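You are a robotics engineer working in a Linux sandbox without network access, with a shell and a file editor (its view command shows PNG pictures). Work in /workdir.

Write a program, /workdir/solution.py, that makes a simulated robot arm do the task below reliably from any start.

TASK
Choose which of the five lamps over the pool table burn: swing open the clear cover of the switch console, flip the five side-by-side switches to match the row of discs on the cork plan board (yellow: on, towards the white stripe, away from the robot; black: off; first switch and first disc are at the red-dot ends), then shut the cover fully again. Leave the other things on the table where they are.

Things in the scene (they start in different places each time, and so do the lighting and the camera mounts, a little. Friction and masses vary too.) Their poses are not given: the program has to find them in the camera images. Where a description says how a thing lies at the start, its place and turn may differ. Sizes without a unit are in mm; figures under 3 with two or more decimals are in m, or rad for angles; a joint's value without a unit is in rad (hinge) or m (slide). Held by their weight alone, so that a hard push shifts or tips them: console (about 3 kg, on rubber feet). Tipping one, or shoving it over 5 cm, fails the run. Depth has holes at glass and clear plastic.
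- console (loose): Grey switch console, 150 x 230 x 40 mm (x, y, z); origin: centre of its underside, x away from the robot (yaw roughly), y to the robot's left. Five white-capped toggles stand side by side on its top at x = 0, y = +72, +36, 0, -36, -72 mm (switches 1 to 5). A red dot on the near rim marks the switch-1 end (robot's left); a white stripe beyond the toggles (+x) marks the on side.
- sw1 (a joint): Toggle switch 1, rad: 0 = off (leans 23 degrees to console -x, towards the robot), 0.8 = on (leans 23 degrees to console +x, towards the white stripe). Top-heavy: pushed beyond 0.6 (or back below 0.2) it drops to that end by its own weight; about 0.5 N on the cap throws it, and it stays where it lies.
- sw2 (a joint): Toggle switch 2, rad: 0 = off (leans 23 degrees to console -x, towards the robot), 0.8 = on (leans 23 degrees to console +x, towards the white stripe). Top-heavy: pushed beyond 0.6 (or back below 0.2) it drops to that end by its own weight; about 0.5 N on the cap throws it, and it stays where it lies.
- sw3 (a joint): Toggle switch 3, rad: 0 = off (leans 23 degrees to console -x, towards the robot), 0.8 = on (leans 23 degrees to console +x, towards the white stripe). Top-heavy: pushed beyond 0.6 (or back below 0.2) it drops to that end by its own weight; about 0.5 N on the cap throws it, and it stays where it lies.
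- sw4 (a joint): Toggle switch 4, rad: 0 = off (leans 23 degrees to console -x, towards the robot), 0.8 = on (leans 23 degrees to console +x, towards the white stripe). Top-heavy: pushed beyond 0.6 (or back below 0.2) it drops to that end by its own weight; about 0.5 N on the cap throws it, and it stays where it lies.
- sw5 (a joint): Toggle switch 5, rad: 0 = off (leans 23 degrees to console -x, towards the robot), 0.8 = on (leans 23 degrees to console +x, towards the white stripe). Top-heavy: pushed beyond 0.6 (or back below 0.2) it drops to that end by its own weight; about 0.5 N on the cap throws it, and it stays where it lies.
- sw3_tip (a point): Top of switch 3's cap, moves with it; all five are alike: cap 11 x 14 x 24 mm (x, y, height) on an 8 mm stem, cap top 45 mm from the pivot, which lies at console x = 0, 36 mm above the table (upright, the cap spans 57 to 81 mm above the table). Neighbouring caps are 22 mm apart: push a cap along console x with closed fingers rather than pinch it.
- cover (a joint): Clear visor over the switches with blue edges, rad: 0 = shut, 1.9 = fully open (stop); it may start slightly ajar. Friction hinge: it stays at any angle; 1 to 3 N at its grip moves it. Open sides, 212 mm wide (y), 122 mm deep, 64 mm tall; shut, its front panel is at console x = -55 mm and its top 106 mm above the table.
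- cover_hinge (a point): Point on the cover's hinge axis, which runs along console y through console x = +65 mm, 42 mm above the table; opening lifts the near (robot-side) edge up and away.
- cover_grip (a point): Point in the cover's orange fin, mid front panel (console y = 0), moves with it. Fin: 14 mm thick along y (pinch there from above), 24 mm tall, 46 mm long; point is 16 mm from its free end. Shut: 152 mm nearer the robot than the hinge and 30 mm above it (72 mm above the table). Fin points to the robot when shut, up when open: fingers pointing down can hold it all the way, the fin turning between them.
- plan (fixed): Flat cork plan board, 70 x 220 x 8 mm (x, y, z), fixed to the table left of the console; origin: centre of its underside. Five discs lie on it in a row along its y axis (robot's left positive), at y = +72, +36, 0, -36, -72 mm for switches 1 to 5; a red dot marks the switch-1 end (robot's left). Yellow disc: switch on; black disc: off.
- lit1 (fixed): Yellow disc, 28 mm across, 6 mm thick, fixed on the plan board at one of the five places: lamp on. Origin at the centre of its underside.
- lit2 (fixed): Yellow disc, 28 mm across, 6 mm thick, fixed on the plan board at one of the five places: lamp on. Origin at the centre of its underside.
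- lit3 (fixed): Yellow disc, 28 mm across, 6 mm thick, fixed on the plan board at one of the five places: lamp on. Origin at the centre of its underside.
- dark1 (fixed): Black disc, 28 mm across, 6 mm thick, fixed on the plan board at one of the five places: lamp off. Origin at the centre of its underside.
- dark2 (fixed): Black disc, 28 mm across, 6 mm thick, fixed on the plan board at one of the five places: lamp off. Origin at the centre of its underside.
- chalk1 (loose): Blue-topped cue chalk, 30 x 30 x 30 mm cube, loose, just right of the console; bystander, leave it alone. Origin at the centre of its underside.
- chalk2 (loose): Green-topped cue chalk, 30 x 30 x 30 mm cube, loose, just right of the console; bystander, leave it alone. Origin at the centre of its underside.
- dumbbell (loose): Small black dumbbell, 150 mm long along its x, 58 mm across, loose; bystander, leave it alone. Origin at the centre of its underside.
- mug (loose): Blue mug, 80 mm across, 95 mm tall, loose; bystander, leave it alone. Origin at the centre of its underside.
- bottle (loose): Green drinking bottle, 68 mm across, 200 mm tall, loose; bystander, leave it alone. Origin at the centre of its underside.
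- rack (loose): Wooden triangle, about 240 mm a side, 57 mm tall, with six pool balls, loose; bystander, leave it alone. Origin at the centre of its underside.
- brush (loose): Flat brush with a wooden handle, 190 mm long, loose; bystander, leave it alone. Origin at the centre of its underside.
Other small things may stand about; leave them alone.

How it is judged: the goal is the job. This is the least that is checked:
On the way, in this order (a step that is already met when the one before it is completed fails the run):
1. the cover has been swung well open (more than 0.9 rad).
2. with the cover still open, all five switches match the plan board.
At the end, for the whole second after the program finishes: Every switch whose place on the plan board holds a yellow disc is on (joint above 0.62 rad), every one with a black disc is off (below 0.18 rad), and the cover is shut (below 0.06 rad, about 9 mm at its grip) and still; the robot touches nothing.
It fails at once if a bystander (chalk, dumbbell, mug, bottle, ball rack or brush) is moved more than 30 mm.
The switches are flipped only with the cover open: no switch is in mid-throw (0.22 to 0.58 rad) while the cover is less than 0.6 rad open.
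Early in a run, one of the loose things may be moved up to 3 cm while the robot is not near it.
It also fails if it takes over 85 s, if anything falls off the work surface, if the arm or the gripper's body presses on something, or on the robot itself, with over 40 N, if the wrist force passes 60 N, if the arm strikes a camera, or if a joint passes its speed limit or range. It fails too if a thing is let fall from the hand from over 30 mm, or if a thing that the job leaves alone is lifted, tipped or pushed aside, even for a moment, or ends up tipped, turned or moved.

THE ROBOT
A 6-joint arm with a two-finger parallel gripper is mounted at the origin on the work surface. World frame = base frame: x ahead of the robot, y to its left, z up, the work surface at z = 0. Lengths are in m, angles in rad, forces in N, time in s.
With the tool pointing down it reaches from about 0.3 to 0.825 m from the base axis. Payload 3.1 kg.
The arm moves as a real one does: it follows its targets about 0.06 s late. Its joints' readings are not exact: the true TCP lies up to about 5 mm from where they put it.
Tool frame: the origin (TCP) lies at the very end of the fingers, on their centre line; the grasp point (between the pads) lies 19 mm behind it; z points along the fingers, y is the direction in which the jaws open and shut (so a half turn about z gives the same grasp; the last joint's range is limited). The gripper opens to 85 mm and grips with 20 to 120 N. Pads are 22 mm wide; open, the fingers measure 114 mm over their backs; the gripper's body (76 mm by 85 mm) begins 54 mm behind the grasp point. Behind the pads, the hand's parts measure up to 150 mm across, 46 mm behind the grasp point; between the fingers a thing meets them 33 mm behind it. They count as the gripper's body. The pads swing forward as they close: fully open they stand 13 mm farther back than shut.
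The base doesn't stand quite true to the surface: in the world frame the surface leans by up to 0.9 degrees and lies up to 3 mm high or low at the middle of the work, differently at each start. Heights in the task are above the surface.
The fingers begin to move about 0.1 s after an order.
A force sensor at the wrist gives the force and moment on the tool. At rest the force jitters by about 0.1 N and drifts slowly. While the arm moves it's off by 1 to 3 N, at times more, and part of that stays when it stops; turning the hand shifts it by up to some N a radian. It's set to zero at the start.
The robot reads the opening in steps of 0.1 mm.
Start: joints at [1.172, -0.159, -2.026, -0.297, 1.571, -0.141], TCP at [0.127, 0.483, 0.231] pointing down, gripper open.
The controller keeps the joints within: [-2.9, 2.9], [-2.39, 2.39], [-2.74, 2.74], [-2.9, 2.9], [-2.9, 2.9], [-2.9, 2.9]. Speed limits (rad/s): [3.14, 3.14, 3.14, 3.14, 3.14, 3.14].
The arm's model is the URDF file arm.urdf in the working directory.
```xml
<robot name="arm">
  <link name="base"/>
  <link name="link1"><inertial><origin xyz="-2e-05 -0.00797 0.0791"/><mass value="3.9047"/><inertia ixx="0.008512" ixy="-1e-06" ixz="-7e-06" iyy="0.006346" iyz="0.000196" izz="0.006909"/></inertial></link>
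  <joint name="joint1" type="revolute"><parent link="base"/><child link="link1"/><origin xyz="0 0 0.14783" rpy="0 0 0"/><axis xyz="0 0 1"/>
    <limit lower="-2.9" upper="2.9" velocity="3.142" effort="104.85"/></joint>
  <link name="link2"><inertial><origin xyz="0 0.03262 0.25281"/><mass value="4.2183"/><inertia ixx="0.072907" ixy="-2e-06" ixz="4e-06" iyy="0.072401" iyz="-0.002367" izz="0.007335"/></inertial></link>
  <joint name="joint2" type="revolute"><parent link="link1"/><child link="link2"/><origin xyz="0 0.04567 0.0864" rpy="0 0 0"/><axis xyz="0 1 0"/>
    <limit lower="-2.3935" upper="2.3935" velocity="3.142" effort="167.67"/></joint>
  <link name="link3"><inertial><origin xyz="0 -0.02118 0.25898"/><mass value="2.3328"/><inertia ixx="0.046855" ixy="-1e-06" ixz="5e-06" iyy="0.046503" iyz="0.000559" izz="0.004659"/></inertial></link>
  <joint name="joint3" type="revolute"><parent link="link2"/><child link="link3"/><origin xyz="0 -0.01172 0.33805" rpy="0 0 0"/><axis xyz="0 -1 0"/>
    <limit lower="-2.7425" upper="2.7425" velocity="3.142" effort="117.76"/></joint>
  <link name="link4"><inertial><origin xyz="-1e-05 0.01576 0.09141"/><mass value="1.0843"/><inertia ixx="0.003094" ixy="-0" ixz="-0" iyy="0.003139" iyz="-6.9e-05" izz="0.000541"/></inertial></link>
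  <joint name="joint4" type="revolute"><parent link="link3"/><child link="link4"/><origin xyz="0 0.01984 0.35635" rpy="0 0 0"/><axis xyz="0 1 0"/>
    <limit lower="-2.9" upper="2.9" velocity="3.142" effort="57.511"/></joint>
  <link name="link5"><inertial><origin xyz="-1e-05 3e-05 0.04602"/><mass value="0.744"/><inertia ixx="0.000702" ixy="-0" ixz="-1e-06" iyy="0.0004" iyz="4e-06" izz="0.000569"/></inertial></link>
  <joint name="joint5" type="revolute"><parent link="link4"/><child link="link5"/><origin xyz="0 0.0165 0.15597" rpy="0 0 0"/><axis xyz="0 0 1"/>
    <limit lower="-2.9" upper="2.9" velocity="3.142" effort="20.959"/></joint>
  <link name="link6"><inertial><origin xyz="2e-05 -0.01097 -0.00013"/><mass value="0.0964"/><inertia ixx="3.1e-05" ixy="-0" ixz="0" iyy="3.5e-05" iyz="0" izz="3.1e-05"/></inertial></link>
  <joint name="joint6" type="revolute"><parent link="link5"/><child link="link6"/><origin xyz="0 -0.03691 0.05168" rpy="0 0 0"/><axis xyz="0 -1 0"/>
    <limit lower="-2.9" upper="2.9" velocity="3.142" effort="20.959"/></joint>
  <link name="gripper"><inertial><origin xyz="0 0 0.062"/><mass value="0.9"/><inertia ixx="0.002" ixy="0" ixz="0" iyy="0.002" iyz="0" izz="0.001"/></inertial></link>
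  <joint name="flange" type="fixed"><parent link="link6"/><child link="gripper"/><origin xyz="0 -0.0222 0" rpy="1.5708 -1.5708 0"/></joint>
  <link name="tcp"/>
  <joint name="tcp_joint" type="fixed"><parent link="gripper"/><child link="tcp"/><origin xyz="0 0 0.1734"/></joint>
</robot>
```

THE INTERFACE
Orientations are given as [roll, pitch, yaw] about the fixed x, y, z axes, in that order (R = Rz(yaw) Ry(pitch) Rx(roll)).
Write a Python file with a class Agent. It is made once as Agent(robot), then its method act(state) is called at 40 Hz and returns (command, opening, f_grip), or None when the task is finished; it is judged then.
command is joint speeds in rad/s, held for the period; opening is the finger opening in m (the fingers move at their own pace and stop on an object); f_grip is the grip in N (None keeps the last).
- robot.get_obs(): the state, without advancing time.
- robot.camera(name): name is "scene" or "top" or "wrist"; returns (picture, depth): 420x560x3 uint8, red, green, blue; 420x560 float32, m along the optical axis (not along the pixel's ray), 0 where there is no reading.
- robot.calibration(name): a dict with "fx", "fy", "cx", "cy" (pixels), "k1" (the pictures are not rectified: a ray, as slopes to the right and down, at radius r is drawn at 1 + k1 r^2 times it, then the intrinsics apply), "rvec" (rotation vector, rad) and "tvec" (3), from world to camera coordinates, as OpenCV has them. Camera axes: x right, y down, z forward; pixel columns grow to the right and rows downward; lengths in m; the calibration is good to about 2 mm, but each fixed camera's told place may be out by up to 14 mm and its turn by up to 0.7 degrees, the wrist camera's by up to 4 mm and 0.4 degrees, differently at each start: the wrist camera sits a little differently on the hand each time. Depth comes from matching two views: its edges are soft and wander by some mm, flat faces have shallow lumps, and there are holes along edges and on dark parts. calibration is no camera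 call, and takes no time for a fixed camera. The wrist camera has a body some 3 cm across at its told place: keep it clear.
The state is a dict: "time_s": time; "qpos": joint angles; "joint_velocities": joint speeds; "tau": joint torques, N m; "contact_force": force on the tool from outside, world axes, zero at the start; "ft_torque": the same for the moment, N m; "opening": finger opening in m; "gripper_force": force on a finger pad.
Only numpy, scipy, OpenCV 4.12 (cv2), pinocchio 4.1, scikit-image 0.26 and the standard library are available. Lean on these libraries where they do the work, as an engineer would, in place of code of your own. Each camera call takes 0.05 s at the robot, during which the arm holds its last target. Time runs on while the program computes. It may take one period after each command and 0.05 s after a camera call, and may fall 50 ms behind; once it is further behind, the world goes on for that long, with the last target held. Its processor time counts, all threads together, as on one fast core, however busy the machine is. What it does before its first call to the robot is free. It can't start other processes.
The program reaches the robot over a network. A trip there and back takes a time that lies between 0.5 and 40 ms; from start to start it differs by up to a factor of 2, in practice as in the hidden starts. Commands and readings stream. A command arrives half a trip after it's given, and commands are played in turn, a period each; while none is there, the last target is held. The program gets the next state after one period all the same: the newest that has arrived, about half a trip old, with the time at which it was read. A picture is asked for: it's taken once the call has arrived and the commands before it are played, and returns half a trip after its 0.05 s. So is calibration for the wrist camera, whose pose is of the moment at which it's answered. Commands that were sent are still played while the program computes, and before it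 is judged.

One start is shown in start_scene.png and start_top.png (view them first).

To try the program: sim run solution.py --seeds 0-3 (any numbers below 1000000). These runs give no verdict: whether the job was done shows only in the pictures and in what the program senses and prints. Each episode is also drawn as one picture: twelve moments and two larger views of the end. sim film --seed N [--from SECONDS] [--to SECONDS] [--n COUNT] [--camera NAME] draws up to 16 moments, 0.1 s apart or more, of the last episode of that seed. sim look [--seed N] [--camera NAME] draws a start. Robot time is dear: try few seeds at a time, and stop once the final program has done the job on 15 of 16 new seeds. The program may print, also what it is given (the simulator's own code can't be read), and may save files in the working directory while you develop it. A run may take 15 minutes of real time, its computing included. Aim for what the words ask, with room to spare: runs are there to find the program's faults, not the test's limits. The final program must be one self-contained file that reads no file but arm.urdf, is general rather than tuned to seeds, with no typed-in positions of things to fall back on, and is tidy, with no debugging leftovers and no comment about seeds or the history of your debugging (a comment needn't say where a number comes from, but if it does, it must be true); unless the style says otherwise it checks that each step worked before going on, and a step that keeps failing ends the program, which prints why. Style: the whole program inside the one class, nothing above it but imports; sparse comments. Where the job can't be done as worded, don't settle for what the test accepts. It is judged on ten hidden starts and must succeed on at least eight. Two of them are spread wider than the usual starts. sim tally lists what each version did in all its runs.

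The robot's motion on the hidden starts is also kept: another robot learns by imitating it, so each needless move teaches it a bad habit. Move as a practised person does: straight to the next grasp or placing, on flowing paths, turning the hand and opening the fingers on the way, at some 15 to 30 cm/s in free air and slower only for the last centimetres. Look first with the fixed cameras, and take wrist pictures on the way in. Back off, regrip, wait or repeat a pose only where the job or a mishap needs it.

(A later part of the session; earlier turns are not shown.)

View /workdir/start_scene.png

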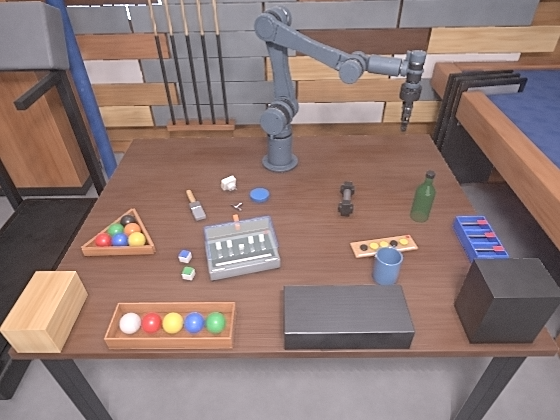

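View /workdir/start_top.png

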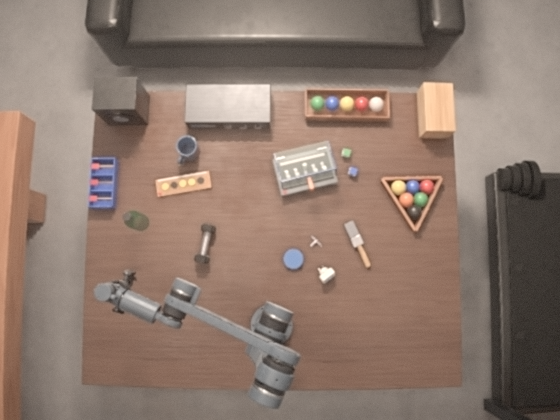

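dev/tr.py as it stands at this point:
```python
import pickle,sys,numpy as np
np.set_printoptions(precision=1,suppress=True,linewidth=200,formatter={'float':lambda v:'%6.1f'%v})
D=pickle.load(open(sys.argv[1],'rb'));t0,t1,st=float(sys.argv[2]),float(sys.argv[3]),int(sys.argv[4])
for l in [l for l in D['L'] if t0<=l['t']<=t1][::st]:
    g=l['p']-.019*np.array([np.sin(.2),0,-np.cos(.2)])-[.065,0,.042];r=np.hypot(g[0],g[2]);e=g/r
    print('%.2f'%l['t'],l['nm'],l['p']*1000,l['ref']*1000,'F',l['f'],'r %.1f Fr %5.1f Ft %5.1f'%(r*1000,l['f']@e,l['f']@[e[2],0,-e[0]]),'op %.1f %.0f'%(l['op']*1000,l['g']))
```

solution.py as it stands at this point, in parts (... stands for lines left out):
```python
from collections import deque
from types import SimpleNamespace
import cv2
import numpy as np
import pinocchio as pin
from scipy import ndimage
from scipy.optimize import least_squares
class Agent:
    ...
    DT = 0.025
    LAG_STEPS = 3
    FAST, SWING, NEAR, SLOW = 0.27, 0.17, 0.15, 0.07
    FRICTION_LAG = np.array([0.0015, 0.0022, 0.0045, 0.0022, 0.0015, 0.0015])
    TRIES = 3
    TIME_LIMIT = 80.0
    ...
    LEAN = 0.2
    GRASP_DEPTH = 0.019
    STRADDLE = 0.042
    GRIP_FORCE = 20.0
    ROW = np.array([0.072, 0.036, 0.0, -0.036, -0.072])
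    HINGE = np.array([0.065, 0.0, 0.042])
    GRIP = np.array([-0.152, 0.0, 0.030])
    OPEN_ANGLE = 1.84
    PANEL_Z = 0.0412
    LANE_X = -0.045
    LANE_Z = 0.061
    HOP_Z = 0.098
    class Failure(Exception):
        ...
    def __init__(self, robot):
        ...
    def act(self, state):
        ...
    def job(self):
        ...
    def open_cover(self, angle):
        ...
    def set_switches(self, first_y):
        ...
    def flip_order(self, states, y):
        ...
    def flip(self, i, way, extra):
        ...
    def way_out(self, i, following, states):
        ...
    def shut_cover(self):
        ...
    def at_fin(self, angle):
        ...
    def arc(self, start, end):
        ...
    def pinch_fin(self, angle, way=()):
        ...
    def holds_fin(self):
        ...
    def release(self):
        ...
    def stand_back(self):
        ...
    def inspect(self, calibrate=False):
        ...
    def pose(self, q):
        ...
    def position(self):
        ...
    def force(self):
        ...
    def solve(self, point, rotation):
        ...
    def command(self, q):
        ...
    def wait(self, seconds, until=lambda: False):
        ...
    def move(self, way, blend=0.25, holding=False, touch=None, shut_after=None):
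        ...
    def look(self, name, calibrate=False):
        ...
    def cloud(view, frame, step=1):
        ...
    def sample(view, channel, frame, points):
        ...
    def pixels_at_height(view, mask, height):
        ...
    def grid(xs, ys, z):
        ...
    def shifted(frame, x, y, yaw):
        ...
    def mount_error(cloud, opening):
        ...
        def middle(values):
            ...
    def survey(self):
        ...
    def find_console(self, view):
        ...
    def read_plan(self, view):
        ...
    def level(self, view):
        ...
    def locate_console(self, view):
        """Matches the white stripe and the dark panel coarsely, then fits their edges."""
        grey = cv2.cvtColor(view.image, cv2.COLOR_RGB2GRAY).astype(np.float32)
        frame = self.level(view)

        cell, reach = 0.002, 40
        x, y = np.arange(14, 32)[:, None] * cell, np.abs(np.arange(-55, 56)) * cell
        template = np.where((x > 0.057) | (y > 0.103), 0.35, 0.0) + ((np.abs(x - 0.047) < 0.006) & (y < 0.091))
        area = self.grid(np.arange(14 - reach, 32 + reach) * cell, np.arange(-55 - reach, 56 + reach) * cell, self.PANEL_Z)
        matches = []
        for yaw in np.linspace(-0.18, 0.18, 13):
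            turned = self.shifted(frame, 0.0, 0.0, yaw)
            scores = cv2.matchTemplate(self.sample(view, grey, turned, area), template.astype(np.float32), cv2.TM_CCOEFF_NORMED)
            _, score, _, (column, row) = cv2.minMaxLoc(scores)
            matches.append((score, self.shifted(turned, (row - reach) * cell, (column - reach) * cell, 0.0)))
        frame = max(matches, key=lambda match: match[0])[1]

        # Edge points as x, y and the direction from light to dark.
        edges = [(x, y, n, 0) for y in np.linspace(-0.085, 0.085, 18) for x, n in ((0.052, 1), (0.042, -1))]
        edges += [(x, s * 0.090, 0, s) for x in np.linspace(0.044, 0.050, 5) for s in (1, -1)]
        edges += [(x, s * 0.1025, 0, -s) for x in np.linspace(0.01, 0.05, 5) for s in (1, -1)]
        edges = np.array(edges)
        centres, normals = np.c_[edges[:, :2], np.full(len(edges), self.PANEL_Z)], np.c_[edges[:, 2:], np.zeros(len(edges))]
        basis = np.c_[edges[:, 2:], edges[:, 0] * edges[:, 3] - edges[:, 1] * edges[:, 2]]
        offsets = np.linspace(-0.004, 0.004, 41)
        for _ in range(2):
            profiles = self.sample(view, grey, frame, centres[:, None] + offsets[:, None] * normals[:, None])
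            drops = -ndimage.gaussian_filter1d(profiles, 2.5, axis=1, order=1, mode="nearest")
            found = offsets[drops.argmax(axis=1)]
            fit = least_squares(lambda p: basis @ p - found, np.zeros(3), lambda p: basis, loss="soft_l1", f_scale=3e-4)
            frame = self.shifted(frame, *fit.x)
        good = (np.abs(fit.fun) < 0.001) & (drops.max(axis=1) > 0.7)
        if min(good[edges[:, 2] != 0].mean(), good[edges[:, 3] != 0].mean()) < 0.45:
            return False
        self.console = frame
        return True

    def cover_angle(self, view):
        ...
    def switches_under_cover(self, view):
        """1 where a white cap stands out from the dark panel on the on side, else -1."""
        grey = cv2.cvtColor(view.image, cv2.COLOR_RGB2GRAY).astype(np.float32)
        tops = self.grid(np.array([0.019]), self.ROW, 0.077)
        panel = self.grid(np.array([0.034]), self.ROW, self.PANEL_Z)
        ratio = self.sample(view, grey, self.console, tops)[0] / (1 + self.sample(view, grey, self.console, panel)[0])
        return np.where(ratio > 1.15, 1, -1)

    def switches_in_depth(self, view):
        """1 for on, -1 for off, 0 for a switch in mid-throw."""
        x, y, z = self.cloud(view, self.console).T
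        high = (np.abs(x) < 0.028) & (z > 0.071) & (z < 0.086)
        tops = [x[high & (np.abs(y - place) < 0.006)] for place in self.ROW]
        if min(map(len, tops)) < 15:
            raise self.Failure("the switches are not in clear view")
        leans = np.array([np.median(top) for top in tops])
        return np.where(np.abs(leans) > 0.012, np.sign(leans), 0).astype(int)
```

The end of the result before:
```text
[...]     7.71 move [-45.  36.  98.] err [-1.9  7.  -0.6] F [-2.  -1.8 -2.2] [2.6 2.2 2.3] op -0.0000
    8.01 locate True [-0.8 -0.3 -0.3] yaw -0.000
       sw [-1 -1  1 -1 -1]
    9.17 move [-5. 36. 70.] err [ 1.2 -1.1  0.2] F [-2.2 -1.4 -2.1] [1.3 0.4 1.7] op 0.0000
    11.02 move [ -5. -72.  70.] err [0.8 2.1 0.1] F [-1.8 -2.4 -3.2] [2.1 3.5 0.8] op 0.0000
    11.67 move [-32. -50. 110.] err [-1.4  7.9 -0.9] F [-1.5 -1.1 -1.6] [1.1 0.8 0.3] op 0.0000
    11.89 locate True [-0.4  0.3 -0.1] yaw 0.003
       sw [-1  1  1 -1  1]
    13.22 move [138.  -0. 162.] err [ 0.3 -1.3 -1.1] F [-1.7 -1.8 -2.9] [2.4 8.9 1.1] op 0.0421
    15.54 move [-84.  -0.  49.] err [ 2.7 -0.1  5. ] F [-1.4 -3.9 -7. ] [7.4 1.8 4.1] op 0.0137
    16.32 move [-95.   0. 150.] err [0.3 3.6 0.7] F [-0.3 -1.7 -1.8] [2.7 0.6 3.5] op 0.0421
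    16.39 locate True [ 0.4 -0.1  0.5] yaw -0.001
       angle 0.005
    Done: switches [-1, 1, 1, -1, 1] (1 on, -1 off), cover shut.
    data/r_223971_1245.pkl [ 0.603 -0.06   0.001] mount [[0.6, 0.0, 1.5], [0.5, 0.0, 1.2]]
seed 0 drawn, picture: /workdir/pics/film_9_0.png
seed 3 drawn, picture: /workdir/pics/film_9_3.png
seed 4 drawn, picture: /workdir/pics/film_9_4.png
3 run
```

```bash
cd /workdir; python3 dev/tr.py data/r_223971_1245.pkl 4.1 8.1 3; echo; python3 dev/tr.py data/r_223971_1245.pkl 15.1 16 2; echo;python3 dev/tr.py data/r_223973_2684.pkl 17.9 18.7 1; echo; python3 dev/tr.py data/r_223973_2684.pkl 8.9 12.1 3; python3 - <<'E'
import pickle,cv2,numpy as np
D=pickle.load(open('data/r_223962_6663.pkl','rb'))
cv2.imwrite('pics/a.png',cv2.resize(np.hstack([v['im'][...,::-1] for v in D['V'][2:4]]),None,fx=1.6,fy=1.6))
E
```

View /workdir/pics/a.png

```text
4.11 2 [ -78.2    1.3   72.7] [ -79.1   -0.0   70.2] F [   0.0    1.2   -0.9] r 155.0 Fr  -0.3 Ft  -0.9 op 42.1 0
4.18 2 [ -77.8    1.2   70.9] [ -79.0    0.0   69.9] F [   0.0    0.7   -0.3] r 154.1 Fr  -0.1 Ft  -0.3 op 42.1 0
4.26 2 [ -77.5    1.1   71.1] [ -79.0    0.0   69.9] F [   0.1    1.1   -0.4] r 153.8 Fr  -0.2 Ft  -0.3 op 42.1 0
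4.33 2 [ -77.5    1.1   71.1] [ -79.0    0.0   69.9] F [   0.0    1.3   -0.3] r 153.8 Fr  -0.1 Ft  -0.3 op 39.6 0
4.41 2 [ -77.4    1.1   71.1] [ -79.0    0.0   69.9] F [   0.1    1.1    0.0] r 153.8 Fr  -0.1 Ft   0.1 op 28.8 0
4.48 2 [ -77.4    1.1   71.1] [ -79.0    0.0   69.9] F [  -0.0    1.2   -0.2] r 153.8 Fr  -0.0 Ft  -0.2 op 17.4 0
4.56 3 [ -77.4   -0.1   70.9] [ -79.3   -0.0   70.2] F [  -7.9    1.6    3.3] r 153.7 Fr   8.5 Ft   0.7 op 13.7 25
4.63 3 [ -77.5   -0.1   71.2] [ -78.1   -0.0   73.4] F [   0.5    1.5   -1.9] r 153.8 Fr  -1.0 Ft  -1.6 op 13.7 24
4.71 3 [ -77.5   -0.2   73.1] [ -74.1   -0.0   81.9] F [   8.8    1.8   -8.1] r 154.5 Fr -11.0 Ft  -4.8 op 13.7 23
4.78 3 [ -75.7   -0.2   79.0] [ -68.6   -0.0   93.2] F [  -0.1    0.0   -4.1] r 154.8 Fr  -1.4 Ft  -3.9 op 13.7 24
4.86 3 [ -70.7   -0.3   89.9] [ -62.5   -0.0  104.3] F [  -4.5    2.1   -1.0] r 154.5 Fr   3.6 Ft  -2.8 op 13.7 24
4.93 3 [ -64.0   -0.3  101.8] [ -55.4   -0.0  114.8] F [  -5.0    0.6   -2.9] r 154.2 Fr   2.9 Ft  -5.1 op 13.7 24
5.01 3 [ -56.6   -0.3  112.7] [ -47.4   -0.0  124.7] F [  -4.8    0.7   -2.9] r 153.9 Fr   2.2 Ft  -5.2 op 13.7 25
5.08 3 [ -48.4   -0.4  122.8] [ -38.7   -0.0  134.0] F [  -4.5    3.0   -2.1] r 153.7 Fr   2.1 Ft  -4.5 op 13.7 25
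5.16 3 [ -39.6   -0.4  132.2] [ -29.2   -0.0  142.5] F [  -1.7    1.6   -5.4] r 153.5 Fr  -2.7 Ft  -5.0 op 13.7 25
5.23 3 [ -30.0   -0.5  141.1] [ -19.0   -0.0  150.0] F [  -0.1    0.8   -7.2] r 153.6 Fr  -5.4 Ft  -4.7 op 13.7 25
5.31 3 [ -19.7   -0.5  149.2] [  -8.2   -0.0  156.8] F [  -2.0    1.1   -4.9] r 153.8 Fr  -2.8 Ft  -4.4 op 13.7 25
5.38 3 [  -8.8   -0.5  156.2] [   3.0   -0.0  162.7] F [  -3.4    0.1   -4.6] r 153.8 Fr  -2.2 Ft  -5.3 op 13.7 25
5.46 3 [   2.6   -0.5  162.3] [  14.7   -0.0  167.6] F [  -3.4   -0.7   -4.4] r 153.9 Fr  -2.5 Ft  -4.9 op 13.7 26
5.53 3 [  14.5   -0.5  167.5] [  26.8   -0.0  171.6] F [  -3.2    0.2   -4.4] r 154.0 Fr  -3.0 Ft  -4.6 op 13.7 26
5.61 3 [  26.7   -0.5  171.6] [  39.2   -0.0  174.6] F [  -2.8    0.1   -2.3] r 154.0 Fr  -1.5 Ft  -3.3 op 13.7 26
5.68 3 [  39.2   -0.5  174.6] [  51.7   -0.0  176.5] F [  -3.1   -0.2   -1.2] r 154.1 Fr  -0.6 Ft  -3.3 op 13.7 27
5.76 3 [  51.9   -0.5  176.7] [  64.4   -0.0  177.4] F [  -2.8   -0.7   -0.5] r 154.2 Fr  -0.2 Ft  -2.8 op 13.7 27
5.83 3 [  64.7   -0.5  177.7] [  77.1   -0.1  177.3] F [  -4.0   -1.7   -1.0] r 154.4 Fr  -0.9 Ft  -4.0 op 13.7 27
5.91 3 [  77.5   -0.5  177.7] [  89.8   -0.1  176.1] F [  -4.4   -1.1   -1.0] r 154.6 Fr  -1.3 Ft  -4.3 op 13.7 28
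5.98 3 [  90.2   -0.5  176.7] [ 102.3   -0.1  173.9] F [  -3.5   -1.4   -0.6] r 154.8 Fr  -1.0 Ft  -3.4 op 13.7 28
6.06 3 [ 102.8   -0.5  174.6] [ 114.6   -0.2  170.7] F [  -3.2    0.3   -0.4] r 155.0 Fr  -1.1 Ft  -3.1 op 13.7 28
6.13 3 [ 115.2   -0.5  171.5] [ 126.4   -0.2  166.6] F [  -3.5   -0.2   -0.5] r 155.3 Fr  -1.5 Ft  -3.2 op 13.7 28
6.21 3 [ 126.9   -0.5  167.6] [ 135.1   -0.2  163.0] F [  -2.4    0.9    1.5] r 155.5 Fr   0.4 Ft  -2.8 op 13.7 29
6.28 3 [ 135.2   -0.5  164.2] [ 138.3   -0.2  161.6] F [  -2.6   -0.5    2.3] r 155.7 Fr   0.9 Ft  -3.4 op 13.7 29
6.36 3 [ 138.4   -0.5  162.7] [ 138.6   -0.2  161.4] F [  -2.7   -1.1    2.2] r 155.7 Fr   0.8 Ft  -3.4 op 13.7 29
6.43 3 [ 138.8   -0.4  162.5] [ 138.6   -0.2  161.4] F [  -3.2   -1.8    1.8] r 155.7 Fr   0.2 Ft  -3.7 op 13.7 29
6.51 3 [ 138.8    0.3  162.4] [ 138.6   -0.2  161.4] F [   0.2    1.8   -0.5] r 155.7 Fr  -0.4 Ft   0.4 op 16.1 0
6.58 4 [ 138.7    1.8  162.4] [ 138.0   -0.2  161.9] F [  -0.4    1.5   -0.1] r 155.6 Fr  -0.3 Ft  -0.3 op 27.0 0
6.66 4 [ 138.1    2.2  162.1] [ 134.2   -0.2  164.7] F [   1.1    1.1    0.7] r 155.1 Fr   1.2 Ft   0.6 op 38.2 0
6.73 4 [ 132.3    1.5  160.8] [ 126.4   -0.1  170.3] F [  -0.2    2.8   -1.8] r 151.3 Fr  -1.7 Ft   0.5 op 41.9 0
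6.81 4 [ 124.6    0.1  166.3] [ 116.0   -0.0  176.2] F [  -1.0    2.0   -1.9] r 153.4 Fr  -2.1 Ft  -0.2 op 42.1 0
6.88 4 [ 114.7   -0.2  174.2] [ 101.2   -0.0  179.8] F [   1.3    2.9    1.1] r 157.7 Fr   1.4 Ft   0.9 op 42.1 0
6.96 4 [  99.5   -0.2  178.1] [  82.3    0.2  180.7] F [   2.2    1.6    1.2] r 157.8 Fr   1.6 Ft   1.9 op 42.1 0
7.03 4 [  81.1   -0.4  179.6] [  63.6    2.0  177.2] F [   0.6    1.0    0.4] r 156.7 Fr   0.4 Ft   0.5 op 42.1 0
7.11 4 [  63.2    1.2  177.3] [  47.1    6.0  168.1] F [  -0.8    0.8   -0.1] r 154.1 Fr  -0.1 Ft  -0.8 op 42.1 0
7.18 4 [  46.6    5.2  168.3] [  31.4   11.0  156.4] F [   0.4    0.6    0.6] r 146.6 Fr   0.5 Ft   0.5 op 36.1 0
7.26 4 [  30.4   10.4  155.4] [  15.9   16.1  144.5] F [  -0.6    1.6   -0.2] r 137.4 Fr   0.1 Ft  -0.6 op 25.0 0
7.33 4 [  14.8   15.6  143.1] [   0.3   21.2  132.6] F [   1.3    2.2    0.6] r 131.3 Fr   0.3 Ft   1.4 op 13.7 0
7.41 4 [  -0.6   20.8  131.4] [ -15.3   26.3  120.7] F [   0.7    1.5   -0.9] r 128.4 Fr  -0.9 Ft   0.1 op 2.5 0
7.48 4 [ -16.1   25.9  119.7] [ -30.3   31.2  109.2] F [  -0.4    0.9    0.8] r 128.4 Fr   1.1 Ft   0.3 op 0.0 0
7.56 4 [ -31.0   31.0  108.2] [ -41.0   34.7  101.0] F [  -0.2    1.5    0.4] r 131.0 Fr   0.8 Ft   0.2 op 0.0 0
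7.63 4 [ -42.3   36.4   99.6] [ -44.7   35.9   98.2] F [  -1.8    2.2   -0.8] r 134.7 Fr   1.6 Ft  -1.7 op 0.0 0
7.71 4 [ -46.9   43.0   97.4] [ -45.0   36.0   98.0] F [  -0.3    6.6    0.3] r 137.3 Fr   2.5 Ft   0.1 op -0.0 0
7.78 4 [ -45.6   39.0   98.7] [ -45.0   36.0   98.0] F [   0.6    0.9    0.4] r 137.0 Fr   0.0 Ft   0.7 op 0.0 0
7.86 4 [ -44.9   35.7   99.1] [ -45.0   36.0   98.0] F [   0.4    1.7    0.3] r 136.6 Fr   0.2 Ft   0.4 op 0.0 0
7.93 4 [ -45.1   34.8   99.0] [ -45.0   36.0   98.0] F [  -0.5    2.4   -0.3] r 136.7 Fr   0.8 Ft  -0.5 op 0.0 0
8.01 5 [ -44.8   36.5   99.2] [ -44.3   36.1   98.3] F [  -0.2    1.9   -0.1] r 136.5 Fr   0.6 Ft  -0.2 op 0.0 0

15.12 9 [ -64.9   -0.3   97.9] [ -72.0   -0.3   83.6] F [  -1.2    1.1    3.9] r 153.1 Fr   3.0 Ft   2.8 op 13.7 22
15.17 9 [ -68.9   -0.2   90.1] [ -75.2   -0.3   75.7] F [  -1.2   -0.2    3.3] r 153.0 Fr   2.5 Ft   2.5 op 13.7 22
15.22 9 [ -72.5   -0.2   82.0] [ -77.9   -0.3   68.1] F [  -1.0    0.3    3.4] r 152.9 Fr   2.2 Ft   2.8 op 13.7 22
15.27 9 [ -75.6   -0.2   73.9] [ -79.9   -0.3   61.8] F [  -0.0    0.4    4.1] r 152.9 Fr   1.4 Ft   3.8 op 13.7 21
15.32 9 [ -78.1   -0.1   66.5] [ -81.1   -0.3   57.5] F [   3.0    1.9    1.2] r 153.1 Fr  -2.6 Ft   2.0 op 13.7 21
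15.37 9 [ -79.8   -0.1   61.0] [ -81.6   -0.3   55.2] F [   4.3    1.4    1.1] r 153.2 Fr  -3.9 Ft   2.1 op 13.7 21
15.42 9 [ -80.7   -0.1   57.6] [ -81.8   -0.3   53.8] F [   2.4    1.6    2.4] r 153.3 Fr  -1.8 Ft   2.9 op 13.7 21
15.47 9 [ -81.1   -0.1   55.6] [ -82.1   -0.3   52.6] F [   0.8    1.5    2.6] r 153.3 Fr  -0.2 Ft   2.7 op 13.7 21
15.52 9 [ -81.5   -0.1   54.1] [ -82.3   -0.3   51.4] F [   1.2    0.4    2.3] r 153.3 Fr  -0.7 Ft   2.5 op 13.7 21
15.57 9 [ -81.3   -0.0   53.8] [ -82.3   -0.3   51.4] F [  -9.9   -1.8   15.4] r 153.2 Fr  12.7 Ft  13.1 op 13.7 23
15.62 9 [ -81.3   -0.0   53.7] [ -82.3   -0.3   51.4] F [ -12.7   -2.0   18.3] r 153.1 Fr  16.0 Ft  15.4 op 13.7 24
15.67 9 [ -81.5    0.5   52.9] [ -82.3   -0.3   51.4] F [   1.9    1.3    1.3] r 153.2 Fr  -1.6 Ft   1.7 op 16.1 0
15.72 10 [ -83.1    0.9   50.8] [ -82.4   -0.3   51.8] F [  -0.8    1.0   -1.1] r 154.3 Fr   0.6 Ft  -1.3 op 23.3 0
15.77 10 [ -82.7    0.9   51.3] [ -82.7   -0.3   54.5] F [   0.1    0.9    1.5] r 154.1 Fr   0.2 Ft   1.5 op 30.7 0
15.82 10 [ -84.4    0.8   50.6] [ -83.6   -0.3   61.2] F [  -1.0    1.3   -2.4] r 155.5 Fr   0.6 Ft  -2.5 op 38.2 0
15.87 10 [ -85.9    0.7   54.0] [ -85.0   -0.2   71.9] F [   1.2    0.8   -1.8] r 157.7 Fr  -1.5 Ft  -1.5 op 41.9 0
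15.92 10 [ -86.9    0.8   62.8] [ -86.6   -0.2   84.9] F [   0.4    0.5   -2.4] r 160.6 Fr  -1.0 Ft  -2.2 op 42.1 0
15.97 10 [ -88.0    1.0   75.4] [ -88.3   -0.2   98.2] F [  -0.0    1.5   -1.5] r 165.2 Fr  -0.4 Ft  -1.4 op 42.1 0

17.92 11 [ -69.2   -0.0   89.2] [ -75.4   -0.4   75.5] F [   0.7   -1.9    4.8] r 152.8 Fr   1.4 Ft   4.7 op 13.7 23
17.94 11 [ -71.0   -0.0   85.2] [ -76.9   -0.4   71.6] F [   0.1   -2.3    5.8] r 152.8 Fr   2.2 Ft   5.3 op 13.7 23
17.97 11 [ -72.7   -0.0   81.2] [ -78.2   -0.4   67.9] F [   0.3   -1.9    5.7] r 152.8 Fr   1.9 Ft   5.4 op 13.7 23
17.99 11 [ -74.3   -0.0   77.1] [ -79.3   -0.4   64.5] F [   0.4   -2.6    3.7] r 152.8 Fr   0.9 Ft   3.6 op 13.7 22
18.02 11 [ -75.8   -0.1   73.1] [ -80.2   -0.4   61.5] F [   1.1   -2.9    2.7] r 152.9 Fr  -0.2 Ft   3.0 op 13.7 22
18.04 11 [ -77.1   -0.1   69.3] [ -80.9   -0.4   59.1] F [   3.3   -2.9    3.0] r 153.0 Fr  -2.2 Ft   3.8 op 13.7 22
18.07 11 [ -78.3   -0.1   65.9] [ -81.4   -0.4   57.3] F [   4.2   -1.4    2.3] r 153.1 Fr  -3.4 Ft   3.4 op 13.7 22
18.09 11 [ -79.2   -0.1   62.9] [ -81.7   -0.4   55.9] F [   4.9   -2.6    2.2] r 153.2 Fr  -4.2 Ft   3.4 op 13.7 22
18.12 11 [ -79.9   -0.1   60.4] [ -81.9   -0.4   54.9] F [   5.9   -1.6    1.3] r 153.2 Fr  -5.4 Ft   2.7 op 13.7 22
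18.14 11 [ -80.4   -0.1   58.6] [ -82.0   -0.4   54.2] F [   4.7   -2.4    1.9] r 153.3 Fr  -4.1 Ft   2.9 op 13.7 22
18.17 11 [ -80.8   -0.1   57.2] [ -82.2   -0.4   53.6] F [   4.9   -2.2    1.8] r 153.3 Fr  -4.4 Ft   2.8 op 13.7 22
18.19 11 [ -81.0   -0.1   56.1] [ -82.3   -0.4   52.9] F [   4.5   -3.3    2.2] r 153.3 Fr  -3.9 Ft   3.1 op 13.7 22
18.22 11 [ -81.2   -0.1   55.3] [ -82.4   -0.4   52.3] F [   4.1   -3.5    2.8] r 153.3 Fr  -3.4 Ft   3.6 op 13.7 22
18.24 11 [ -81.4   -0.1   54.5] [ -82.5   -0.5   51.7] F [   4.0   -3.7    2.6] r 153.4 Fr  -3.4 Ft   3.3 op 13.7 22
18.27 11 [ -81.5   -0.1   53.9] [ -82.6   -0.5   51.1] F [   5.0   -3.3    2.7] r 153.4 Fr  -4.4 Ft   3.6 op 13.7 22
18.29 11 [ -81.7   -0.0   53.2] [ -82.7   -0.5   50.5] F [   5.9   -3.1    4.0] r 153.4 Fr  -5.0 Ft   5.1 op 13.7 22
18.32 11 [ -81.6   -0.1   53.0] [ -82.7   -0.5   50.5] F [  -3.2   -4.0   13.2] r 153.3 Fr   5.7 Ft  12.4 op 13.7 24
18.34 11 [ -81.5   -0.0   52.9] [ -82.7   -0.5   50.5] F [  -8.9   -5.1   21.3] r 153.2 Fr  12.8 Ft  19.2 op 13.7 25
18.37 11 [ -81.5   -0.0   52.8] [ -82.7   -0.5   50.5] F [ -11.2   -5.5   23.4] r 153.1 Fr  15.5 Ft  20.8 op 13.7 25
18.39 11 [ -81.5   -0.0   52.8] [ -82.7   -0.5   50.5] F [ -11.4   -6.0   23.8] r 153.1 Fr  15.8 Ft  21.2 op 13.7 25
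18.42 11 [ -81.5   -0.0   52.8] [ -82.7   -0.5   50.5] F [ -11.3   -5.8   23.5] r 153.1 Fr  15.6 Ft  20.9 op 13.7 25
18.44 11 [ -82.0    0.6   51.8] [ -82.7   -0.5   50.5] F [   2.5   -0.7    2.1] r 153.4 Fr  -2.1 Ft   2.5 op 16.1 0
18.47 12 [ -83.3    1.3   50.3] [ -82.7   -0.5   50.6] F [   0.8   -1.1   -2.6] r 154.5 Fr  -1.3 Ft  -2.5 op 19.6 0
18.49 12 [ -83.7    1.5   49.9] [ -82.8   -0.5   50.9] F [   1.1   -1.6   -0.8] r 154.8 Fr  -1.3 Ft  -0.6 op 23.3 0
18.52 12 [ -83.5    1.6   50.3] [ -82.9   -0.4   51.8] F [   1.9   -1.5    0.9] r 154.6 Fr  -1.7 Ft   1.2 op 27.0 0
18.54 12 [ -83.6    1.6   50.1] [ -83.1   -0.4   53.6] F [   2.2   -1.4    2.5] r 154.7 Fr  -1.8 Ft   2.8 op 30.7 0
18.57 12 [ -84.5    1.4   49.3] [ -83.5   -0.4   56.4] F [   1.5   -0.8   -0.0] r 155.5 Fr  -1.5 Ft   0.2 op 34.4 0
18.59 12 [ -85.5    1.0   49.3] [ -83.9   -0.4   60.3] F [   0.8   -1.6   -1.5] r 156.4 Fr  -1.0 Ft  -1.4 op 38.2 0
18.62 12 [ -86.1    0.8   50.7] [ -84.6   -0.4   65.2] F [   1.3   -1.0   -1.4] r 157.3 Fr  -1.6 Ft  -1.2 op 41.2 0
18.64 12 [ -86.6    0.9   53.4] [ -85.3   -0.4   71.0] F [   1.3   -0.4   -1.5] r 158.2 Fr  -1.5 Ft  -1.2 op 41.9 0
18.67 12 [ -87.1    0.8   57.2] [ -86.0   -0.3   77.4] F [   2.2   -2.1   -2.3] r 159.5 Fr  -2.6 Ft  -1.7 op 41.9 0
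18.69 12 [ -87.6    0.8   62.0] [ -86.9   -0.3   84.0] F [   1.8   -1.3   -1.8] r 161.1 Fr  -2.2 Ft  -1.3 op 42.1 0

8.91 6 [  -4.5   72.1   70.4] [  -6.0   72.0   69.8] F [   1.6   -1.6    0.1] r 87.1 Fr  -2.6 Ft   1.0 op 0.0 0
8.98 6 [  -5.7   71.7   69.7] [ -10.6   72.0   68.8] F [   3.1   -1.7    2.2] r 87.7 Fr  -2.9 Ft   3.5 op 0.0 0
9.06 6 [ -12.5   70.5   66.2] [ -20.0   72.0   66.7] F [   1.7   -2.3    0.2] r 91.8 Fr  -3.2 Ft   1.0 op 0.0 0
9.13 6 [ -21.3   69.6   64.4] [ -30.8   71.9   64.2] F [   2.8   -2.0    1.2] r 99.0 Fr  -3.5 Ft   2.3 op 0.0 0
9.21 6 [ -32.0   69.3   62.0] [ -40.0   70.0   62.1] F [   1.1   -3.0   -0.9] r 107.9 Fr  -3.3 Ft  -0.4 op 0.0 0
9.28 6 [ -41.8   69.9   60.1] [ -44.3   63.3   61.1] F [   1.3   -0.4    0.0] r 116.5 Fr  -1.5 Ft   0.4 op 0.0 0
9.36 6 [ -45.8   62.7   59.6] [ -45.0   52.7   61.0] F [   1.7   -1.2    0.2] r 120.2 Fr  -2.2 Ft   0.7 op 0.0 0
9.43 6 [ -46.4   52.9   60.3] [ -44.4   42.7   61.0] F [   1.4   -0.8    1.5] r 120.9 Fr  -1.2 Ft   1.8 op 0.0 0
9.51 6 [ -45.3   42.7   60.8] [ -41.7   37.2   61.0] F [   0.2   -2.2    0.1] r 120.0 Fr  -1.0 Ft   0.2 op 0.0 0
9.58 6 [ -41.7   35.2   61.5] [ -37.0   36.0   61.0] F [   0.8   -2.3   -0.1] r 116.9 Fr  -1.5 Ft   0.2 op 0.0 0
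9.66 6 [ -34.1   30.6   63.9] [ -31.8   36.0   61.1] F [   4.6   -9.4    2.0] r 110.5 Fr  -6.2 Ft   3.6 op 0.0 0
9.73 6 [ -29.8   35.1   63.7] [ -26.7   36.0   61.9] F [   1.6   -2.1    0.2] r 106.5 Fr  -2.0 Ft   0.8 op 0.0 0
9.81 6 [ -25.6   37.1   63.7] [ -21.8   36.0   63.5] F [   1.4   -1.8    0.2] r 102.6 Fr  -1.8 Ft   0.7 op 0.0 0
9.88 6 [ -20.9   38.2   64.8] [ -16.9   36.0   65.4] F [   1.1   -2.1    0.2] r 98.8 Fr  -1.8 Ft   0.6 op 0.0 0
9.96 6 [ -16.2   38.6   66.4] [ -12.0   36.0   67.3] F [   0.9   -1.6   -0.5] r 95.2 Fr  -1.7 Ft  -0.0 op 0.0 0
10.03 6 [ -11.4   38.6   68.1] [  -7.8   36.0   69.0] F [   1.6   -0.1   -0.7] r 91.8 Fr  -1.8 Ft   0.2 op 0.0 0
10.11 6 [  -7.2   38.2   69.7] [  -5.7   36.0   69.9] F [   2.5   -1.6    0.4] r 89.0 Fr  -2.6 Ft   1.6 op 0.0 0
10.18 6 [  -5.0   37.6   70.5] [  -5.3   36.0   70.0] F [   2.1   -1.2    0.4] r 87.5 Fr  -2.0 Ft   1.4 op 0.0 0
10.26 7 [  -4.9   37.0   70.2] [  -5.4   36.0   70.2] F [   1.4   -1.6   -0.1] r 87.3 Fr  -1.9 Ft   0.7 op 0.0 0
10.33 7 [  -5.0   36.7   70.0] [  -6.4   36.0   73.1] F [   2.6   -1.4   -0.1] r 87.3 Fr  -2.9 Ft   1.3 op 0.0 0
10.41 7 [  -7.5   36.0   71.6] [  -9.1   36.0   80.9] F [   1.2   -1.3    0.1] r 90.3 Fr  -1.5 Ft   0.7 op 0.0 0
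10.48 7 [ -11.1   35.5   78.3] [ -11.7   35.6   90.5] F [   2.4   -1.6   -0.4] r 96.9 Fr  -2.7 Ft   1.0 op 0.0 0
10.56 7 [ -12.1   35.6   89.4] [  -9.5   33.1   96.7] F [   2.8   -1.5    1.6] r 104.4 Fr  -1.7 Ft   3.0 op 0.0 0
10.63 7 [  -9.6   34.9   96.3] [  -1.7   28.2   98.6] F [   1.9   -1.3    1.2] r 107.0 Fr  -0.9 Ft   2.2 op 0.0 0
10.71 7 [  -1.0   29.3   99.7] [   7.9   22.5   99.1] F [   2.3   -1.5    2.3] r 103.4 Fr  -0.3 Ft   3.3 op 0.0 0
10.78 7 [   8.5   23.0  100.2] [  17.6   16.8   99.6] F [   0.8   -3.1    0.4] r 97.7 Fr  -0.9 Ft   0.9 op 0.0 0
10.86 7 [  18.1   17.1  100.7] [  27.3   11.1  100.1] F [   1.4   -2.6    0.0] r 92.4 Fr  -1.2 Ft   1.2 op 0.0 0
10.93 7 [  27.8   11.2  101.1] [  36.7    5.5  100.2] F [   2.4   -2.4   -0.2] r 87.9 Fr  -1.6 Ft   2.1 op 0.0 0
11.01 7 [  37.2    5.6  101.2] [  43.4    1.5   97.2] F [   2.3   -2.1    0.7] r 84.0 Fr  -0.4 Ft   2.4 op 0.0 0
11.08 7 [  44.0    1.0   97.9] [  45.8    0.1   88.8] F [   2.8   -2.2    0.2] r 78.6 Fr  -0.7 Ft   2.7 op 0.0 0
11.16 7 [  46.5   -2.8   89.0] [  46.0   -0.0   77.8] F [   0.2   -1.3   -0.3] r 69.3 Fr  -0.3 Ft   0.1 op 0.0 0
11.23 7 [  46.3   -5.5   77.2] [  45.2   -0.0   68.6] F [   1.3   -1.2    0.6] r 58.3 Fr   0.1 Ft   1.4 op 0.0 0
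11.31 7 [  44.4   -5.9   67.1] [  42.3    0.0   65.1] F [   2.3   -2.1   -0.5] r 50.0 Fr  -1.3 Ft   1.8 op 0.0 0
11.38 7 [  41.5   -5.6   64.0] [  37.7   -0.0   66.0] F [   1.7   -2.5    0.7] r 48.9 Fr  -0.1 Ft   1.8 op 0.0 0
11.46 7 [  36.2   -3.9   63.9] [  32.7   -0.0   67.8] F [   2.4   -1.8   -1.1] r 52.0 Fr  -2.2 Ft   1.2 op 0.0 0
11.53 7 [  31.1   -1.7   66.3] [  27.8   -0.0   69.6] F [   2.3   -2.4    0.1] r 57.1 Fr  -1.3 Ft   1.8 op 0.0 0
11.61 7 [  25.7    0.5   68.5] [  22.8   -0.0   70.9] F [   1.6   -2.2    0.5] r 62.4 Fr  -0.8 Ft   1.5 op 0.0 0
11.68 7 [  20.7    2.0   70.6] [  17.6   -0.0   71.7] F [   2.3   -2.4    1.4] r 67.4 Fr  -0.8 Ft   2.6 op 0.0 0
11.76 7 [  15.4    3.0   71.7] [  12.4   -0.0   72.3] F [   2.3   -2.1    0.8] r 72.0 Fr  -1.3 Ft   2.1 op 0.0 0
11.83 7 [  10.3    3.5   72.4] [   8.1   -0.0   72.7] F [   1.4   -2.1    0.1] r 76.3 Fr  -1.1 Ft   1.0 op 0.0 0
11.91 7 [   6.2    4.0   73.0] [   6.1   -0.0   73.0] F [   2.1   -1.5    0.8] r 79.9 Fr  -1.2 Ft   2.0 op 0.0 0
11.98 7 [   4.2    5.0   73.3] [   5.8    0.0   73.0] F [   1.9   -1.6    0.4] r 81.6 Fr  -1.3 Ft   1.5 op 0.0 0
12.06 8 [   3.8    6.2   73.3] [   6.1   -0.0   73.7] F [   1.9   -1.1   -0.0] r 81.9 Fr  -1.6 Ft   1.2 op 0.0 0
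```

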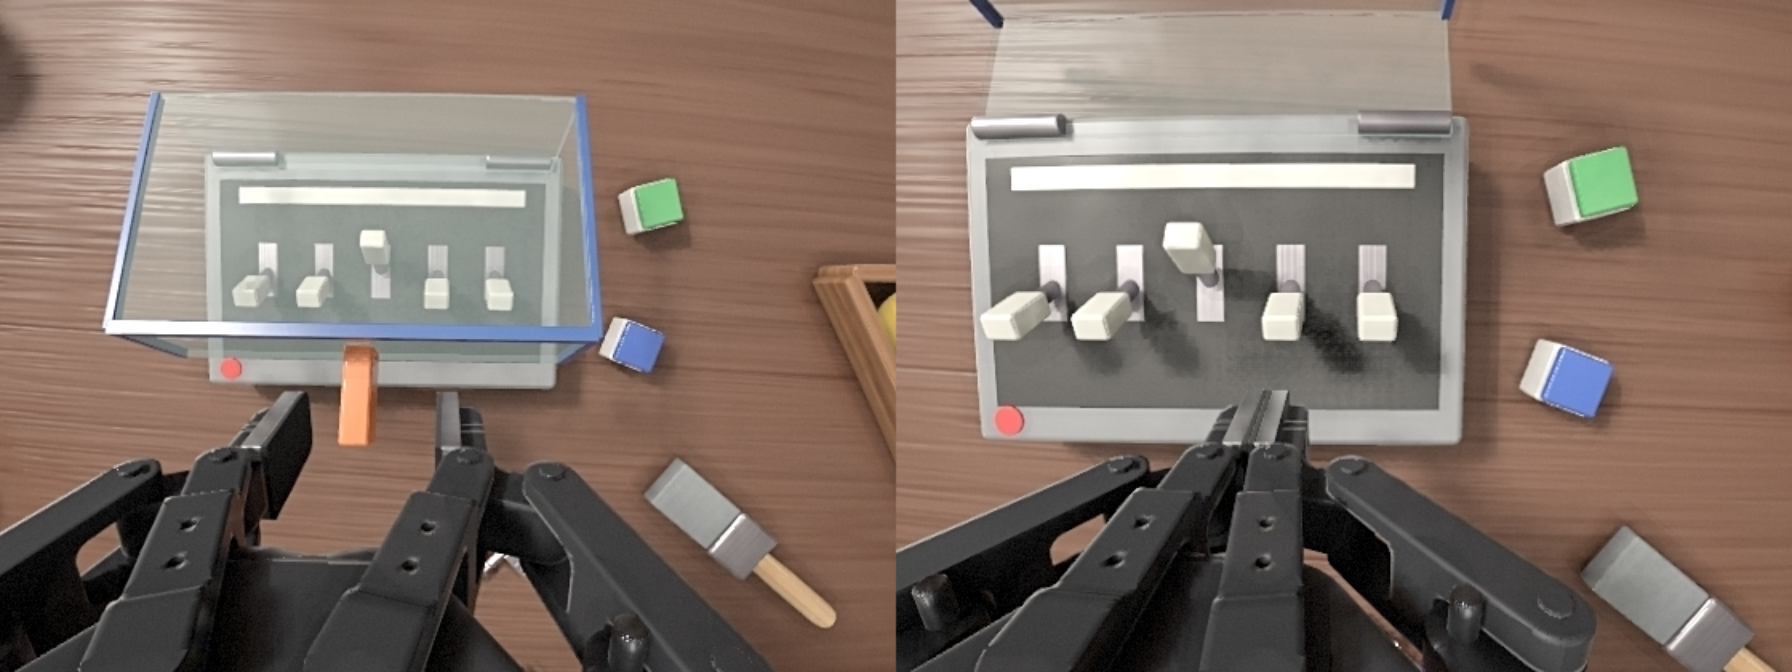

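```bash
cd /workdir; cat > dev/off2.py <<'E'
import sys,pickle,glob,time,numpy as np,pinocchio as pin,cv2
src=open('solution.py').read()
src=src.replace("        # Edge points as","        self.dbg=[round(max(m[0] for m in matches),2),np.round(self.console.actInv(frame).translation*1000)]\n        # Edge points as")
src=src.replace("        if min(good[","        self.dbg+=[round(good[edges[:, 2] != 0].mean(),2), round(good[edges[:, 3] != 0].mean(),2),round(float(np.median(drops.max(axis=1))),1)]\n        if min(good[")
src=src.replace("        return np.where(np.abs(leans)","        self.dbg+=[np.round(leans*1000),min(map(len,tops))]\n        return np.where(np.abs(leans)")
src=src.replace("        return np.where(ratio","        self.dbg+=[np.round(ratio,2)]\n        return np.where(ratio")
exec(src)
np.set_printoptions(precision=4,suppress=True,linewidth=200)
class Fake:
    def camera(s,n): return s.d['im'],s.d['dp']
    def calibration(s,n): return s.d['c']
    def get_obs(s): return s.d['e']
for fn in sorted(glob.glob(sys.argv[1])):
    V=pickle.load(open(fn,'rb'))['V'];r=Fake();a=Agent(r);r.d=V[0];a.survey();r.d=V[1];a.look('wrist',True);print(fn)
    for d in V[2:]:
        r.d=d;v=a.look('wrist',d['cal']);t=time.time();ok=a.locate_console(v);t=time.time()-t
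        try: a.switches_in_depth(v)
        except Agent.Failure: a.switches_under_cover(v);a.dbg+=[round(a.cover_angle(v),3)]
        print('  ',ok,*a.dbg,'%.3f'%t)
E
python3 dev/off2.py 'data/r_*'
```

```text
data/r_223837_1892.pkl
   True 0.88 [-22. -28.  -3.] 1.0 1.0 9.2 [0.99 0.99 1.43 0.99 0.99] 0.26 0.021
   True 0.89 [-0.  0.  0.] 1.0 1.0 15.5 [-15. -15.  15. -15. -15.] 350 0.019
   True 0.84 [-0. -0. -1.] 1.0 0.75 15.8 [ 15. -14.  15. -14.  15.] 317 0.019
   True 0.82 [ 0. -0.  1.] 1.0 1.0 10.4 [1.47 0.98 1.48 0.97 1.41] 0.005 0.019
data/r_223843_2684.pkl
   True 0.88 [-16.   2.   1.] 1.0 1.0 10.1 [1.01 0.99 1.54 1.01 0.98] 0.11 0.019
   True 0.83 [-2. -2. -0.] 1.0 1.0 17.8 [-15. -15.  15. -15. -15.] 352 0.019
   True 0.81 [-2. -0. -0.] 1.0 0.65 19.3 [ 15. -14. -14. -14.  15.] 334 0.020
   True 0.87 [0. 0. 0.] 1.0 1.0 17.7 [ 16.  15. -14. -14.  15.] 349 0.019
   True 0.78 [-0. -0.  0.] 1.0 1.0 10.8 [1.6  1.57 0.98 0.99 1.52] 0.01 0.019
data/r_223962_6663.pkl
   True 0.88 [-28.  15.  -4.] 1.0 0.55 9.6 [1.05 1.02 1.66 0.99 0.99] 0.33 0.020
   False 0.87 [-0.  0. -0.] 1.0 0.35 17.1 [-15. -16.  14. -15. -15.] 397 0.019
   False 0.89 [-0. -0.  0.] 1.0 0.3 17.2 [-15. -15.  14. -15. -15.] 396 0.018
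   False 0.89 [-0.  0.  0.] 1.0 0.15 17.5 [-15. -15.  14. -15. -15.] 401 0.018
data/r_223971_1245.pkl
   True 0.79 [-4.  0.  1.] 1.0 1.0 8.9 [0.98 1.   1.49 0.97 0.99] 0.11 0.020
   True 0.76 [-2.  0. -0.] 1.0 1.0 15.6 [-15. -15.  14. -15. -15.] 351 0.019
   True 0.8 [ 0.  0. -0.] 1.0 1.0 15.8 [-14.  15.  15. -15.  15.] 287 0.019
   True 0.76 [-0.  0.  1.] 1.0 1.0 8.3 [0.98 1.5  1.5  0.99 1.44] 0.005 0.019
data/r_223973_2684.pkl
   True 0.89 [-16.   2.   1.] 1.0 1.0 10.0 [1.   1.   1.5  0.99 1.01] 0.11 0.020
   True 0.81 [ 0. -2. -1.] 1.0 1.0 17.7 [-15. -15.  15. -15. -15.] 352 0.018
   True 0.88 [0. 0. 0.] 1.0 0.65 18.4 [ 14.  15. -15. -15.  15.] 328 0.019
   True 0.82 [2. 0. 1.] 1.0 1.0 10.8 [1.59 1.55 1.   1.01 1.49] 0.005 0.019
```

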